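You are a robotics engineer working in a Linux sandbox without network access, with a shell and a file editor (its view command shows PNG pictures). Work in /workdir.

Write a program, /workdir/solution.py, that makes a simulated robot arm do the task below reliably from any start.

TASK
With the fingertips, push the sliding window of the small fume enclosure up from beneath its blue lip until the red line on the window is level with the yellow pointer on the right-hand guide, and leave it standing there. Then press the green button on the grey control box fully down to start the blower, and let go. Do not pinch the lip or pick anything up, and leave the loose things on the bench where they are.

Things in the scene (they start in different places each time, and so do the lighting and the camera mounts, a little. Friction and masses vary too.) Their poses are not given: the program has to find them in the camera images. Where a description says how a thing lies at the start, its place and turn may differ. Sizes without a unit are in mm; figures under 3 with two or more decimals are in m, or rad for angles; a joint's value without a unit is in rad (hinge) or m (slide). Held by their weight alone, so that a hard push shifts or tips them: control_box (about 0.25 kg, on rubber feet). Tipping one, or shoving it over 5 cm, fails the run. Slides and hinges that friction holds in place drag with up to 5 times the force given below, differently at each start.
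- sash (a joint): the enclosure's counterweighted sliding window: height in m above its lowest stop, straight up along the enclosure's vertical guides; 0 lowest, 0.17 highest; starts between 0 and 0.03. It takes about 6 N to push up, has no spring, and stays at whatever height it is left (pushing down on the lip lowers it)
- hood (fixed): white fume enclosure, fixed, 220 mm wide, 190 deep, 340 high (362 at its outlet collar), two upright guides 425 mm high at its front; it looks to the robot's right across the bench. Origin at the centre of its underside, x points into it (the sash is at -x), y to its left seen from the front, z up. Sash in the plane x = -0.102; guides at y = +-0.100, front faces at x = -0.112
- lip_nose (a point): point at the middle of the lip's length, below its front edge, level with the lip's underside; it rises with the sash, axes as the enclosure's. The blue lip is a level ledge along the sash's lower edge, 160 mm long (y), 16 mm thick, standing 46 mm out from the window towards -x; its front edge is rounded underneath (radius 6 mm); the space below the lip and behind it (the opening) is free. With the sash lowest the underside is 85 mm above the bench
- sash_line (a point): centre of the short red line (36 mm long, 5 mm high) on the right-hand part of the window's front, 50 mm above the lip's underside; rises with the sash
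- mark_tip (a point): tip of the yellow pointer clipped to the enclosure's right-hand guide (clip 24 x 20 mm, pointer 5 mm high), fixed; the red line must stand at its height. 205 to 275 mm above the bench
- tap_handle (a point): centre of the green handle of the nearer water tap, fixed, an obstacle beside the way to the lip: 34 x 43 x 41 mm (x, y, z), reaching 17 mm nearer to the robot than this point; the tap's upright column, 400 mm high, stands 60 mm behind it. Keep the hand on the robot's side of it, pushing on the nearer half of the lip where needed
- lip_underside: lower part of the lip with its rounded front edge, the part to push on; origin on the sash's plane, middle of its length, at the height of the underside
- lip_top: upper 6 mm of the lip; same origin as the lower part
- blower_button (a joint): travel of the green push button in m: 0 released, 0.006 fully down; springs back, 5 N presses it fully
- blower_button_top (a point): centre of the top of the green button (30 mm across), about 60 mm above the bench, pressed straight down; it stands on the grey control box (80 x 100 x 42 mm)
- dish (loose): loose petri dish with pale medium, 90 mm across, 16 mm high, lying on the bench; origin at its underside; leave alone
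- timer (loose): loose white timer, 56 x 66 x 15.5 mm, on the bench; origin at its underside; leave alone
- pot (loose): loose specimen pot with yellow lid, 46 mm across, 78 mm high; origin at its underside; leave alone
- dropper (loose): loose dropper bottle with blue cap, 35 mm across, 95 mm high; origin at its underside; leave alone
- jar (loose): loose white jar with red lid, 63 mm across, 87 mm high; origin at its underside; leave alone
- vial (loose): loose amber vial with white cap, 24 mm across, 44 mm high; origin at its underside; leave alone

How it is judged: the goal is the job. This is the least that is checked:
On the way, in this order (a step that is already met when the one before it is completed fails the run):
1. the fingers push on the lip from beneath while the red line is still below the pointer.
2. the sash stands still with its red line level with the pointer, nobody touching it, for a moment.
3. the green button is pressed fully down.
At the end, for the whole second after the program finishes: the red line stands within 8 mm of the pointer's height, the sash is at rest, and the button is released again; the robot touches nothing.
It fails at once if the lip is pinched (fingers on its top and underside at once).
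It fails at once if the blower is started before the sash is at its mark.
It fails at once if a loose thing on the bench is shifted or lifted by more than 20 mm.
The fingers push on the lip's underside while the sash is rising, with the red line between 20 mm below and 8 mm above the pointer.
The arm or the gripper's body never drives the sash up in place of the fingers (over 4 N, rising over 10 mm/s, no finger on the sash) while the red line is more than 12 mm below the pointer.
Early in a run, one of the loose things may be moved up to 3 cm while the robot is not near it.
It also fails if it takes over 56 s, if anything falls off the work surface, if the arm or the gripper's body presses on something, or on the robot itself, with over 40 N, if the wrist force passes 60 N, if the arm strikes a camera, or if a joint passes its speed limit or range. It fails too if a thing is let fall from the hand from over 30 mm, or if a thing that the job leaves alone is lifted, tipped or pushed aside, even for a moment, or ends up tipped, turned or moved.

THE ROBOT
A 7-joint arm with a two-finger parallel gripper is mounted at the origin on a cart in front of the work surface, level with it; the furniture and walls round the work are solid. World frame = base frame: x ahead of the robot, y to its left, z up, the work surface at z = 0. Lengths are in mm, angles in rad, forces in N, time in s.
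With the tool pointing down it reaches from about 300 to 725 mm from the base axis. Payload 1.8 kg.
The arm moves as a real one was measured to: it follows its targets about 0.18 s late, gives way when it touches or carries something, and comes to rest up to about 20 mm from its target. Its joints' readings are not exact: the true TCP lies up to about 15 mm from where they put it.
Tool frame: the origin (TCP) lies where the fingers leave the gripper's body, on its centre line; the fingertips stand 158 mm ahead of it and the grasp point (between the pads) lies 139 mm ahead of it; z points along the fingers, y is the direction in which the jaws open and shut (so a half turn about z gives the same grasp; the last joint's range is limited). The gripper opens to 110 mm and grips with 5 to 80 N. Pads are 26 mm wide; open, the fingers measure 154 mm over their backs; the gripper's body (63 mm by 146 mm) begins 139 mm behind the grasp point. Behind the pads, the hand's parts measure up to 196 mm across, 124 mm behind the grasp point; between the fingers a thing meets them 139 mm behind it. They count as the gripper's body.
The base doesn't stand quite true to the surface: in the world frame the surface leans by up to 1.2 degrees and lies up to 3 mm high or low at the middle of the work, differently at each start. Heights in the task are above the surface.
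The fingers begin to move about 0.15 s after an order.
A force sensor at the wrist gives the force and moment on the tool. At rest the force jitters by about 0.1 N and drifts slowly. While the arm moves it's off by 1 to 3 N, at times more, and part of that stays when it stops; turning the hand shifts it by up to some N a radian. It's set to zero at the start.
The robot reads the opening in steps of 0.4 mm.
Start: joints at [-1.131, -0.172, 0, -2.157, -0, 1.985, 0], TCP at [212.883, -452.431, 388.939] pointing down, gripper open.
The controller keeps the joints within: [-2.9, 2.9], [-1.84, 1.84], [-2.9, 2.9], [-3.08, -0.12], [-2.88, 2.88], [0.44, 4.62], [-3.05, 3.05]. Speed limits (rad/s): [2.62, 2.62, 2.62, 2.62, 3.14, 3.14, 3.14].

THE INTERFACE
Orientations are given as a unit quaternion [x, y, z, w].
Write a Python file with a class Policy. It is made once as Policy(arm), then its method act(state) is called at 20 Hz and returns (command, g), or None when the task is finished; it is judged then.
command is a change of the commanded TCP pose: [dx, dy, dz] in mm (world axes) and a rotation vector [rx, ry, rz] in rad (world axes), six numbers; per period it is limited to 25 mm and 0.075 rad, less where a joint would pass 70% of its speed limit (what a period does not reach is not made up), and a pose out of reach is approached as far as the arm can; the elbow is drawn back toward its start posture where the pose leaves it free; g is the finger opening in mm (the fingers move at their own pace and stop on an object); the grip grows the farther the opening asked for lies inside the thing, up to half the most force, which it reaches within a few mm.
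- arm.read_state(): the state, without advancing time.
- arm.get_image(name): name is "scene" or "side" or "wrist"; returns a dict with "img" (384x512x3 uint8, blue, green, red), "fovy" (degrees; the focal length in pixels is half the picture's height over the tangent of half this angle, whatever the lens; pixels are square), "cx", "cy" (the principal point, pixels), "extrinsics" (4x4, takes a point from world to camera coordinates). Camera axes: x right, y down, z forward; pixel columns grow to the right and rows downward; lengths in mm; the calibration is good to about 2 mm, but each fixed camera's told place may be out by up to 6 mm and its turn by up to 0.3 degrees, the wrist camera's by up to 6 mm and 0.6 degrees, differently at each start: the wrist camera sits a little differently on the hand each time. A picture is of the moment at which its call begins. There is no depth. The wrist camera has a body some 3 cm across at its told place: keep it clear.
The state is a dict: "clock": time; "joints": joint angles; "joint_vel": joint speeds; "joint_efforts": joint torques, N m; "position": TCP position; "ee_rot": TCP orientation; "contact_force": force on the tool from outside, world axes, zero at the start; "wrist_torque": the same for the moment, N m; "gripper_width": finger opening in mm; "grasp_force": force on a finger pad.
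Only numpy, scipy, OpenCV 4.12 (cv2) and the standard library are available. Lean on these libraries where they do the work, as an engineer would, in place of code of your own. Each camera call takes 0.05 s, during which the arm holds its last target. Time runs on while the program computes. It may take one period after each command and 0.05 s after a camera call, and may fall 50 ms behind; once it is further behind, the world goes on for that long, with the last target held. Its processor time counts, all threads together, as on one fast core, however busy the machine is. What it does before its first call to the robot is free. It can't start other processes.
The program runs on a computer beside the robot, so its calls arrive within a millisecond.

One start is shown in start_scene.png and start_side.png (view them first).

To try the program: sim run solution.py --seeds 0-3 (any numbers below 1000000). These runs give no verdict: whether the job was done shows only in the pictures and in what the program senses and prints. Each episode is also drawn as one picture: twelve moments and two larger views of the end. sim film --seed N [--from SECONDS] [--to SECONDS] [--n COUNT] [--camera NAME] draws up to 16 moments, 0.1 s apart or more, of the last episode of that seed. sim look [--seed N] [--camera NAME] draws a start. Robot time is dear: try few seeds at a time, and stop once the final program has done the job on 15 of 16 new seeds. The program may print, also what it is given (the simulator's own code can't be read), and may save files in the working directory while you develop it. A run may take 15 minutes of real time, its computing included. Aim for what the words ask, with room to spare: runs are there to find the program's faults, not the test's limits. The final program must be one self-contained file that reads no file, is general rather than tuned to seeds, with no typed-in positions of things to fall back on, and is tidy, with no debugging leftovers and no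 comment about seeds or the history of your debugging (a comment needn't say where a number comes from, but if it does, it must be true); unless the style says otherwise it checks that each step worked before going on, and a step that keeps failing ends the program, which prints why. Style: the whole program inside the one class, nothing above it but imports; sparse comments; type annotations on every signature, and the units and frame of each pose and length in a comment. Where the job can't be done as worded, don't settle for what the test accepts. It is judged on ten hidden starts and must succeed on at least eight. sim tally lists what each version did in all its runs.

View /workdir/start_scene.png

View /workdir/start_side.png

```bash
cd /workdir; ls -la; sim --help; sim run --help; sim look --help; sim film --help; nproc; python3 -c "import cv2,scipy,numpy;print(cv2.__version__,scipy.__version__,numpy.__version__)"
```

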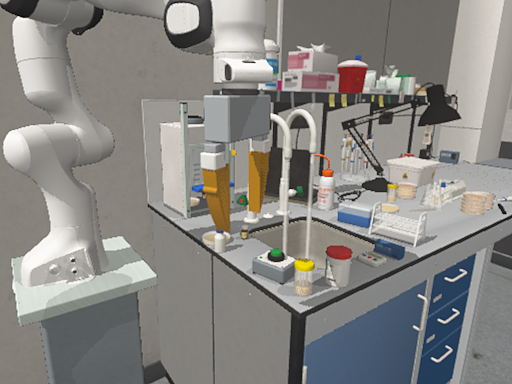

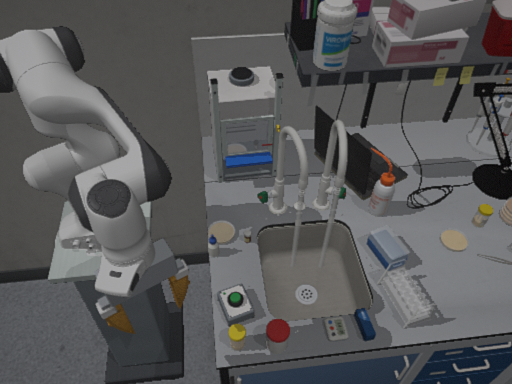

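```text
total 540
drwxr-xr-x  3 agent agent   4096 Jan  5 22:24 .
drwxr-xr-x 23 root  root    4096 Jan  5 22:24 ..
drwxr-xr-x  2 agent agent   4096 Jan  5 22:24 pics
-rw-r--r--  1 agent agent 264929 Jan  1  1970 start_scene.png
-rw-r--r--  1 agent agent 272648 Jan  1  1970 start_side.png
usage: sim [-h] {run,look,film,tally} ...

positional arguments:
  {run,look,film,tally}

options:
  -h, --help            show this help message and exit
usage: sim run [-h] [--seeds SEEDS] [--film] program

positional arguments:
  program

options:
  -h, --help     show this help message and exit
  --seeds SEEDS
  --film
usage: sim look [-h] [--seed SEED] [--camera CAMERA]

options:
  -h, --help       show this help message and exit
  --seed SEED
  --camera CAMERA
usage: sim film [-h] [--seed SEED] [--from START] [--to STOP] [--n N]
                [--camera CAMERA]

options:
  -h, --help       show this help message and exit
  --seed SEED
  --from START
  --to STOP
  --n N
  --camera CAMERA
4
4.12.0 1.16.1 2.3.5
```

```bash
cd /workdir; for s in 0 1; do sim look --seed $s; done; sim look --seed 0 --camera wrist; ls pics; sim tally
```

```text
picture: /workdir/pics/look_1.png
picture: /workdir/pics/look_2.png
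picture: /workdir/pics/look_3.png
look_1.png
look_2.png
look_3.png
no runs yet
```

View /workdir/pics/look_1.png

View /workdir/pics/look_3.png

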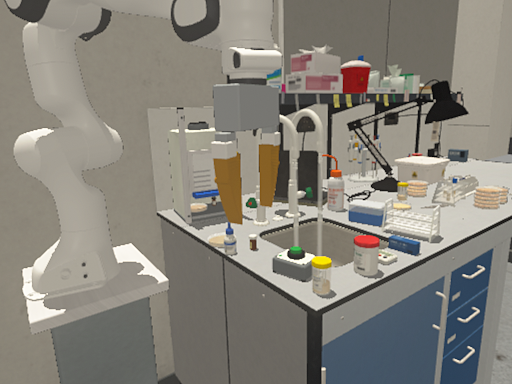

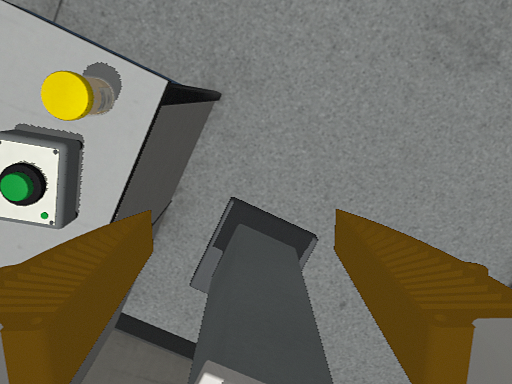

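```bash
cd /workdir; mkdir -p d; cat > probe.py <<'E'
import numpy as np, pickle, glob
class Policy:
    def __init__(s, arm): s.arm=arm
    def act(s, st):
        d={n:s.arm.get_image(n) for n in ("scene","side","wrist")}
        d['st']=st
        k=len(glob.glob('d/p*.pkl'))
        import time
        pickle.dump(d,open(f'd/p{time.time_ns()}.pkl','wb'))
        np.set_printoptions(precision=3,suppress=True)
        for n in ("scene","side","wrist"):
            print(n,d[n]['fovy'],d[n]['cx'],d[n]['cy'],np.linalg.inv(d[n]['extrinsics'])[:3].tolist() if 0 else np.linalg.inv(d[n]['extrinsics'])[:3])
        print(st)
        return None
E
sim run probe.py --seeds 0-5 | head -80; ls d pics
```

```text
seed 0: ran (1.45 s)
  peaks (forces smoothed over 0.04 s; joint_speed as a share of its limit): {'wrist_N': 0.05, 'joint_speed': 0.0}
  printed:
    scene 57.491929217974565 259.1100656298134 186.95114587281634 [[   0.807   -0.155    0.569 -133.605]
     [  -0.589   -0.149    0.794 -967.262]
     [  -0.039   -0.977   -0.211  413.733]]
    side 46.54470586310338 258.7486876947744 195.3388227829248 [[   0.986   -0.133    0.096  382.209]
     [  -0.163   -0.726    0.668 -946.066]
     [  -0.019   -0.675   -0.738 1140.728]]
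    wrist 53.50139122637894 250.99841372407877 186.38688399248772 [[  -0.905   -0.414   -0.097  239.394]
     [  -0.425    0.882    0.206 -521.978]
     [   0.001    0.228   -0.974  446.552]]
    {'clock': 0.0, 'joints': array([-1.131, -0.161,  0.   , -2.156,  0.   ,  1.985,  0.   ]), 'joint_vel': array([-0.002, -0.001, -0.002, -0.001,  0.001,  0.003,  0.001]), 'joint_efforts': array([ -0.134, -28.548,  -0.317,  26.047,   0.746,   2.876,  -0.032]), 'position': array([ 213.217, -453.128,  383.957]), 'ee_rot': array([ 0.844, -0.536, -0.004, -0.003]), 'contact_force': array([0., 0., 0.]), 'wrist_torque': array([-0.004, -0.003, -0.007]), 'grasp_force': 0.0, 'gripper_width': 110.376}
seed 1: ran (1.45 s)
  peaks (forces smoothed over 0.04 s; joint_speed as a share of its limit): {'wrist_N': 0.06, 'joint_speed': 0.0}
  printed:
    scene 57.491929217974565 259.1100656298134 186.95114587281634 [[   0.806   -0.152    0.572 -110.469]
     [  -0.592   -0.181    0.786 -943.747]
     [  -0.016   -0.972   -0.235  434.853]]
    side 46.54470586310338 258.7486876947744 195.3388227829248 [[   0.99    -0.121    0.07   418.821]
     [  -0.138   -0.757    0.638 -927.036]
     [  -0.024   -0.642   -0.766 1173.597]]
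    wrist 53.50139122637894 250.99841372407877 186.38688399248772 [[  -0.905   -0.414   -0.097  239.392]
     [  -0.425    0.882    0.206 -521.976]
     [   0.001    0.228   -0.974  446.561]]
    {'clock': 0.0, 'joints': array([-1.131, -0.161,  0.   , -2.156,  0.   ,  1.985, -0.   ]), 'joint_vel': array([-0.002,  0.001,  0.002,  0.002,  0.001,  0.001,  0.001]), 'joint_efforts': array([  0.416, -28.648,   0.323,  26.038,   0.793,   2.869,  -0.033]), 'position': array([ 213.214, -453.129,  383.961]), 'ee_rot': array([ 0.844, -0.536, -0.004, -0.003]), 'contact_force': array([0., 0., 0.]), 'wrist_torque': array([ 0.007, -0.015,  0.004]), 'grasp_force': 0.0, 'gripper_width': 110.376}
seed 2: ran (1.45 s)
  peaks (forces smoothed over 0.04 s; joint_speed as a share of its limit): {'wrist_N': 0.06, 'joint_speed': 0.0}
  printed:
    scene 57.491929217974565 259.1100656298134 186.95114587281634 [[   0.809   -0.129    0.574 -139.899]
     [  -0.588   -0.175    0.79  -968.75 ]
     [  -0.001   -0.976   -0.217  414.016]]
    side 46.54470586310338 258.7486876947744 195.3388227829248 [[   0.989   -0.116    0.096  400.392]
     [  -0.151   -0.718    0.679 -949.463]
     [  -0.01    -0.686   -0.728 1152.844]]
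    wrist 53.50139122637894 250.99841372407877 186.38688399248772 [[  -0.905   -0.414   -0.097  239.408]
     [  -0.425    0.882    0.206 -521.967]
     [   0.001    0.228   -0.974  446.556]]
    {'clock': 0.0, 'joints': array([-1.131, -0.161,  0.   , -2.156, -0.   ,  1.985,  0.   ]), 'joint_vel': array([ 0.001,  0.001,  0.002, -0.001,  0.001,  0.   ,  0.   ]), 'joint_efforts': array([ -0.265, -28.522,  -0.486,  26.051,   0.743,   2.88 ,  -0.051]), 'position': array([ 213.229, -453.125,  383.955]), 'ee_rot': array([ 0.844, -0.536, -0.004, -0.003]), 'contact_force': array([0., 0., 0.]), 'wrist_torque': array([ 0.002,  0.009, -0.005]), 'grasp_force': 0.0, 'gripper_width': 110.376}
seed 3: ran (1.45 s)
  peaks (forces smoothed over 0.04 s; joint_speed as a share of its limit): {'wrist_N': 0.1, 'joint_speed': 0.0}
  printed:
    scene 57.491929217974565 259.1100656298134 186.95114587281634 [[   0.82    -0.088    0.566 -137.252]
     [  -0.571   -0.193    0.798 -953.66 ]
     [   0.039   -0.977   -0.209  413.326]]
    side 46.54470586310338 258.7486876947744 195.3388227829248 [[   0.99    -0.076    0.121  358.447]
     [  -0.138   -0.737    0.661 -942.495]
     [   0.039   -0.671   -0.74  1152.426]]
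    wrist 53.50139122637894 250.99841372407877 186.38688399248772 [[  -0.905   -0.414   -0.097  239.415]
     [  -0.425    0.882    0.206 -521.96 ]
     [   0.001    0.228   -0.974  446.577]]
    {'clock': 0.0, 'joints': array([-1.131, -0.161,  0.   , -2.156,  0.   ,  1.985,  0.   ]), 'joint_vel': array([ 0.   ,  0.001, -0.   , -0.001,  0.   , -0.001,  0.001]), 'joint_efforts': array([ -0.547, -28.921,  -0.821,  25.931,   0.718,   2.845,  -0.027]), 'position': array([ 213.235, -453.116,  383.977]), 'ee_rot': array([ 0.844, -0.536, -0.004, -0.003]), 'contact_force': array([0., 0., 0.]), 'wrist_torque': array([-0.004, -0.006, -0.009]), 'grasp_force': 0.0, 'gripper_width': 110.376}
seed 4: ran (1.45 s)
  peaks (forces smoothed over 0.04 s; joint_speed as a share of its limit): {'wrist_N': 0.09, 'joint_speed': 0.0}
  printed:
    scene 57.491929217974565 259.1100656298134 186.95114587281634 [[   0.806   -0.157    0.57  -117.04 ]
     [  -0.592   -0.209    0.779 -938.817]
     [  -0.004   -0.965   -0.261  458.775]]
    side 46.54470586310338 258.7486876947744 195.3388227829248 [[   0.99    -0.106    0.094  402.234]
     [  -0.142   -0.749    0.647 -922.902]
     [   0.002   -0.654   -0.757 1179.015]]
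    wrist 53.50139122637894 250.99841372407877 186.38688399248772 [[  -0.905   -0.414   -0.097  239.389]
     [  -0.425    0.882    0.206 -521.977]
     [   0.001    0.228   -0.974  446.569]]
    {'clock': 0.0, 'joints': array([-1.131, -0.161,  0.   , -2.156,  0.   ,  1.985, -0.   ]), 'joint_vel': array([-0.001, -0.001, -0.001,  0.001,  0.001, -0.   , -0.   ]), 'joint_efforts': array([  0.333, -28.801,   0.201,  25.992,   0.767,   2.873,  -0.055]), 'position': array([ 213.214, -453.128,  383.97 ]), 'ee_rot': array([ 0.844, -0.536, -0.004, -0.003]), 'contact_force': array([0., 0., 0.]), 'wrist_torque': array([ 0.017, -0.012,  0.018]), 'grasp_force': 0.0, 'gripper_width': 110.376}
seed 5: ran (1.45 s)
  peaks (forces smoothed over 0.04 s; joint_speed as a share of its limit): {'wrist_N': 0.08, 'joint_speed': 0.0}
  printed:
    scene 57.491929217974565 259.1100656298134 186.95114587281634 [[   0.799   -0.135    0.586 -126.697]
     [  -0.6     -0.139    0.788 -942.056]
     [  -0.025   -0.981   -0.192  406.436]]
    side 46.54470586310338 258.7486876947744 195.3388227829248 [[   0.992   -0.101    0.073  410.774]
     [  -0.123   -0.72     0.683 -958.258]
     [  -0.016   -0.687   -0.727 1140.77 ]]
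    wrist 53.50139122637894 250.99841372407877 186.38688399248772 [[  -0.905   -0.414   -0.097  239.404]
     [  -0.425    0.882    0.206 -521.972]
     [   0.001    0.228   -0.974  446.546]]
    {'clock': 0.0, 'joints': array([-1.131, -0.161,  0.   , -2.156,  0.   ,  1.985, -0.   ]), 'joint_vel': array([-0.001, -0.002,  0.001, -0.   ,  0.001, -0.002, -0.001]), 'joint_efforts': array([ -0.197, -28.405,  -0.405,  26.059,   0.736,   2.89 ,  -0.025]), 'position': array([ 213.223, -453.127,  383.946]), 'ee_rot': array([ 0.844, -0.536, -0.004, -0.003]), 'contact_force': array([0., 0., 0.]), 'wrist_torque': array([-0.001,  0.004,  0.006]), 'grasp_force': 0.0, 'gripper_width': 110.376}
6 run
d:
p1799188075335544099.pkl
p1799188075424631023.pkl
p1799188076748164729.pkl
p1799188076996731877.pkl
p1799188079146926555.pkl
p1799188079223221889.pkl

pics:
look_1.png
look_2.png
look_3.png
```

```bash
cd /workdir; cat > v.py <<'E'
import pickle,glob,cv2,numpy as np
D=[pickle.load(open(f,'rb')) for f in sorted(glob.glob('d/p*.pkl'))]
def grid(ims,n): return np.vstack([np.hstack(ims[i:i+n]) for i in range(0,len(ims),n)])
cv2.imwrite('a.png',grid([cv2.resize(d['side']['img'][30:384,170:340],None,fx=3,fy=3,interpolation=cv2.INTER_CUBIC) for d in D[:4]],4))
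cv2.imwrite('b.png',grid([cv2.resize(d['scene']['img'][70:310,130:370],None,fx=2.7,fy=2.7,interpolation=cv2.INTER_CUBIC) for d in D],3))
E
python3 v.py
```

View /workdir/a.png

View /workdir/b.png

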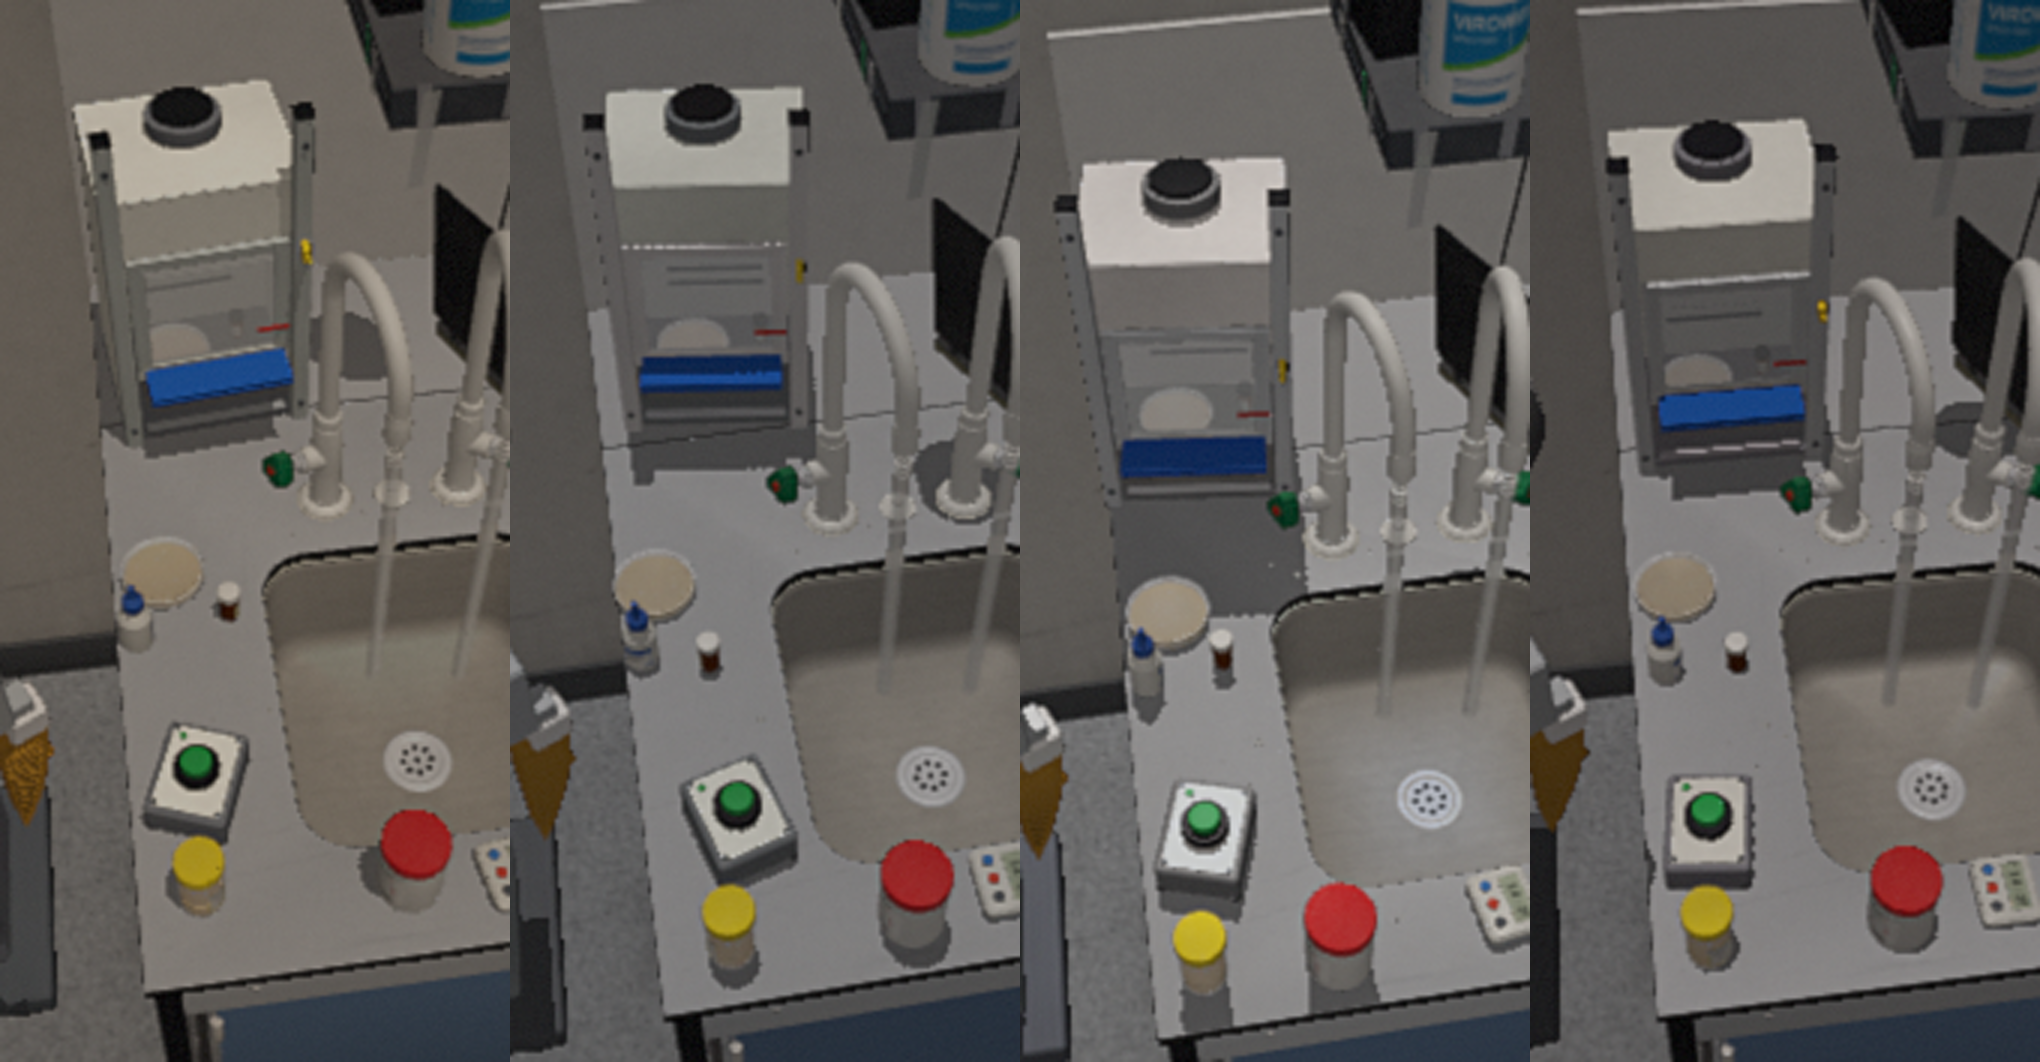

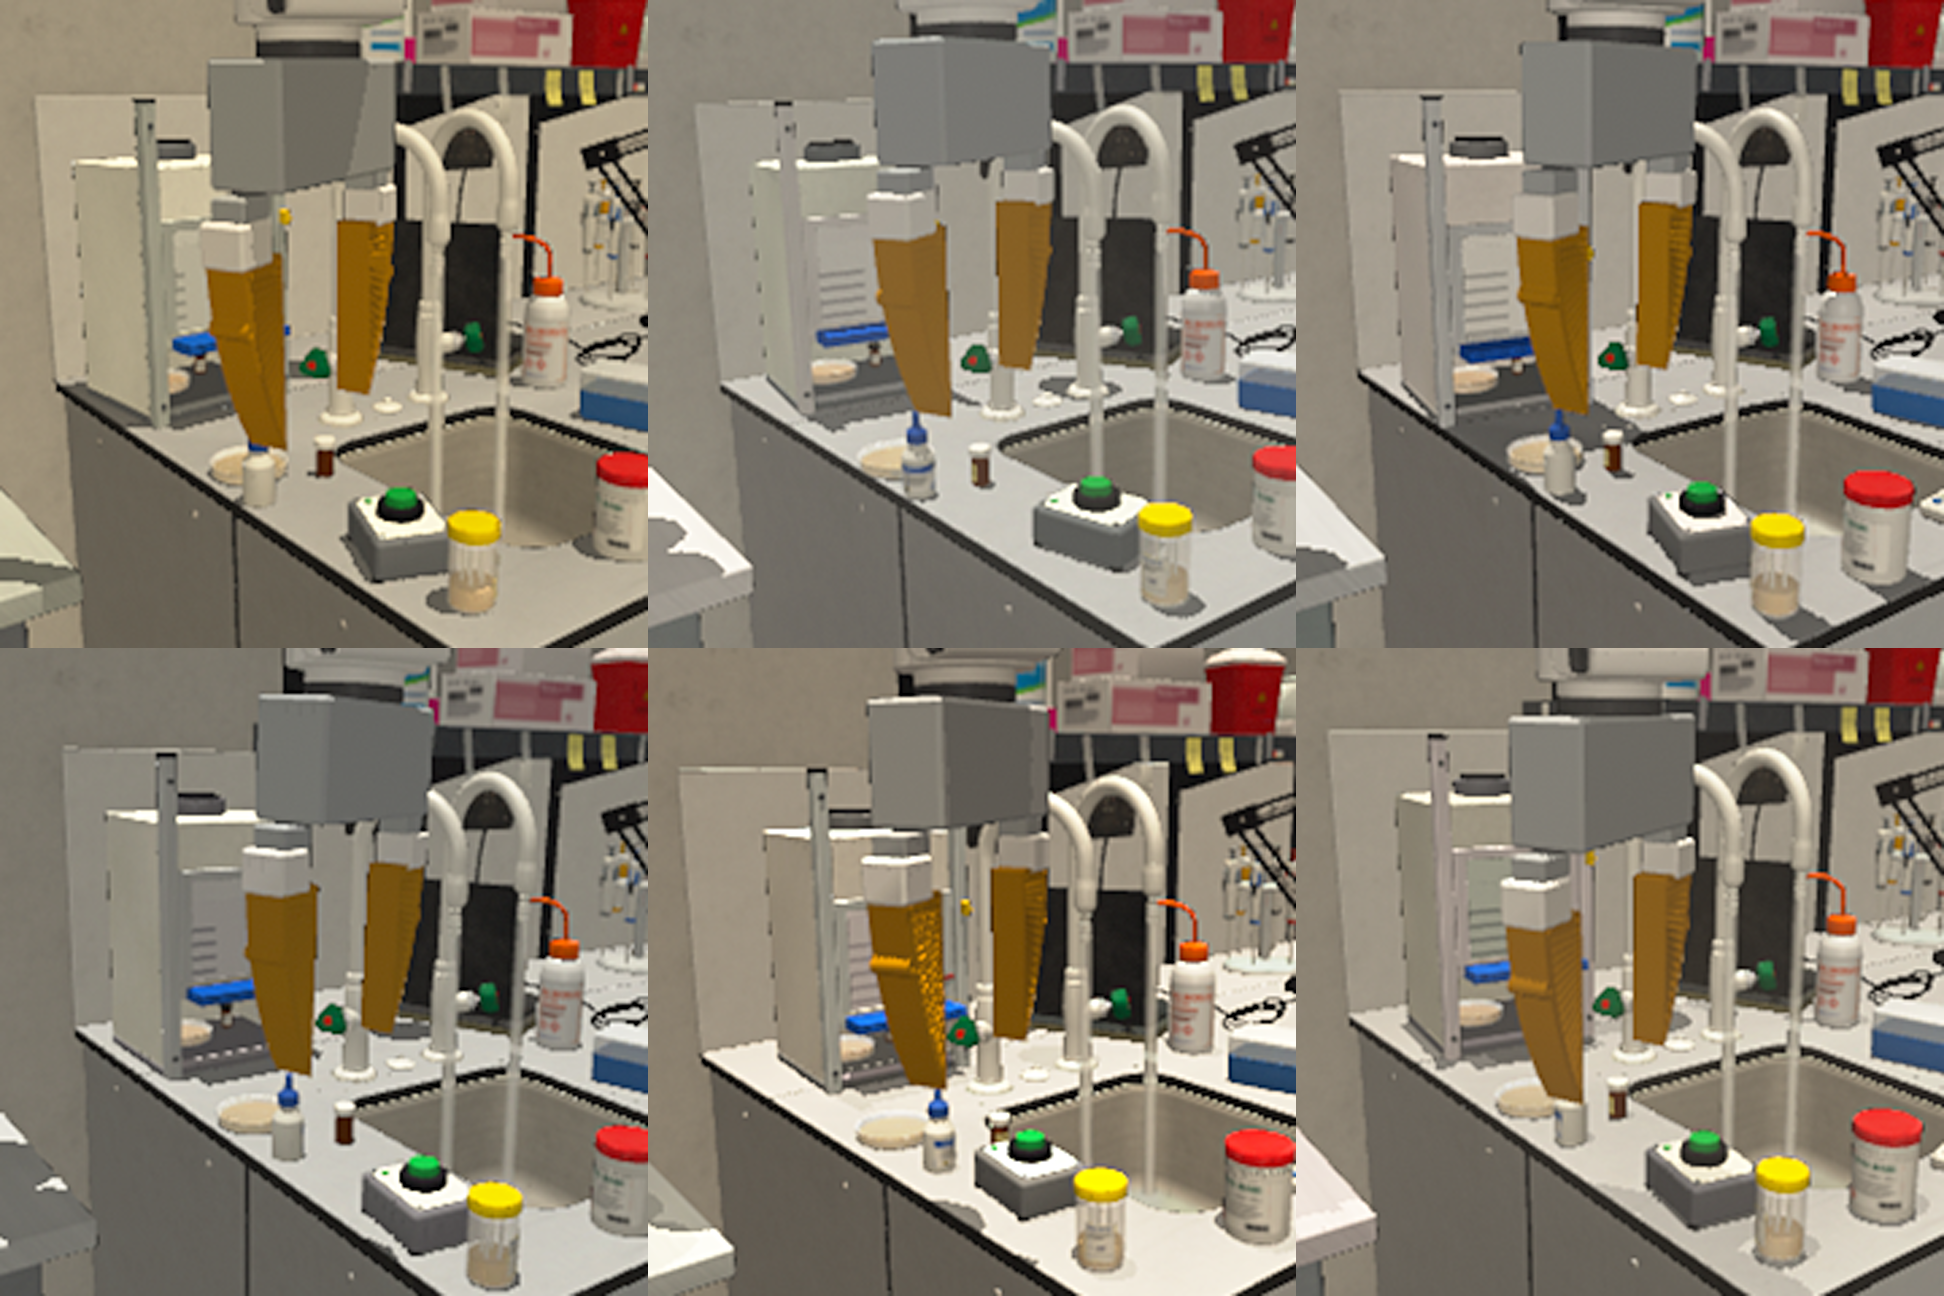

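```bash
cd /workdir; cat > u.py <<'E'
import pickle,glob,cv2,numpy as np
from scipy.spatial.transform import Rotation as R
np.set_printoptions(precision=1,suppress=True,linewidth=160)
def grid(ims,n):
    ims=list(ims)
    while len(ims)%n: ims.append(ims[0]*0)
    return np.vstack([np.hstack(ims[i:i+n]) for i in range(0,len(ims),n)])
def ray(c,uv):
    f=192/np.tan(np.radians(c['fovy'])/2);T=np.linalg.inv(c['extrinsics'])
    d=T[:3,:3]@[(uv[0]-c['cx'])/f,(uv[1]-c['cy'])/f,1];return T[:3,3],d/np.linalg.norm(d)
def atz(c,uv,z):
    o,d=ray(c,uv);return o+d*(z-o[2])/d[2]
def tri(rs):
    A=sum(np.eye(3)-np.outer(d,d) for o,d in rs);b=sum((np.eye(3)-np.outer(d,d))@o for o,d in rs);return np.linalg.solve(A,b)
def proj(c,p):
    f=192/np.tan(np.radians(c['fovy'])/2);E=c['extrinsics'];q=np.asarray(p)@E[:3,:3].T+E[:3,3]
    return q[...,:2]/q[...,2:]*f+[c['cx'],c['cy']]
E
cat > v.py <<'E'
from u import *
D=[pickle.load(open(f,'rb')) for f in sorted(glob.glob('d/p*.pkl'))]
def S(k,x,y): return ((x-510*k)/3+170-.33,y/3+30-.33)
def C(k,x,y): return ((x-648*(k%3))/2.7+130-.3,(y-648*(k//3))/2.7+70-.3)
for n,k,a,b in [('handle',0,(279,468),(315,362)),('handle',1,(783,484),(976,358)),('btn',0,(196,760),(401,494)),('btn',1,(737,796),(1096,483)),('drop',0,(131,592),(257,440)),('drop',1,(636,605),(916,415)),('drop',3,(1662,620),(289,1075)),('vial',0,(228,592),(324,440)),('ptr',0,(306,250),(285,215)),('lipL',0,(150,398),(182,347)),('lipL',1,(641,382),(826,338)),('lipL',2,(1122,470),(1470,356)),('guideL',0,(100,138),(144,101)),('guideL',1,(594,120),(784,102)),('guideL',2,(1066,202),(1432,97)),('tapbase',0,(325,497),(341,414)),('taptop',0,(345,260),(395,130)),('spout',0,(398,415),(437,230)),('pot',0,(198,858),(473,519))]:
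    print(n,k,tri([ray(D[k]['side'],S(k,*a)),ray(D[k]['scene'],C(k,*b))]))
for p in [(148,990),(103,450)]: print(atz(D[0]['side'],S(0,*p),0))
st=D[0]['st'];Rt=R.from_quat(st['ee_rot']).as_matrix();T=np.linalg.inv(D[0]['wrist']['extrinsics'])
np.set_printoptions(precision=3)
print(Rt,Rt.T@(T[:3,3]-st['position']),Rt.T@T[:3,:3],sep='\n')
E
python3 v.py
```

```text
handle 0 [533.6  12.   95.8]
handle 1 [526.2   6.2 106.8]
btn 0 [ 410.5 -307.    63.6]
btn 1 [ 427.7 -330.3   66.6]
drop 0 [ 366.9 -113.3   71. ]
drop 1 [ 358.2 -120.9   98.7]
drop 3 [ 374.6 -133.1   82.4]
vial 0 [ 463.1 -105.2   43.6]
ptr 0 [587.6 159.9 264.3]
lipL 0 [404.5 121.1 114.4]
lipL 1 [393.9 166.7 129. ]
lipL 2 [364.6 101.8 102.9]
guideL 0 [391.3 165.2 422.3]
guideL 1 [380.8 206.4 437.6]
guideL 2 [347.3 143.4 424.7]
tapbase 0 [589.   36.3   7.5]
taptop 0 [605.9 -34.4 393. ]
spout 0 [636.2 -96.1 268.3]
pot 0 [ 402.5 -412.    80.4]
[ 345.4 -490.7    0. ]
[344.4 153.1   0. ]
[[ 0.426 -0.905 -0.004]
 [-0.905 -0.426  0.009]
 [-0.01  -0.    -1.   ]]
[ 72.842   5.626 -63.297]
[[-0.001 -0.976 -0.218]
 [ 1.    -0.001  0.   ]
 [-0.001 -0.218  0.976]]
```

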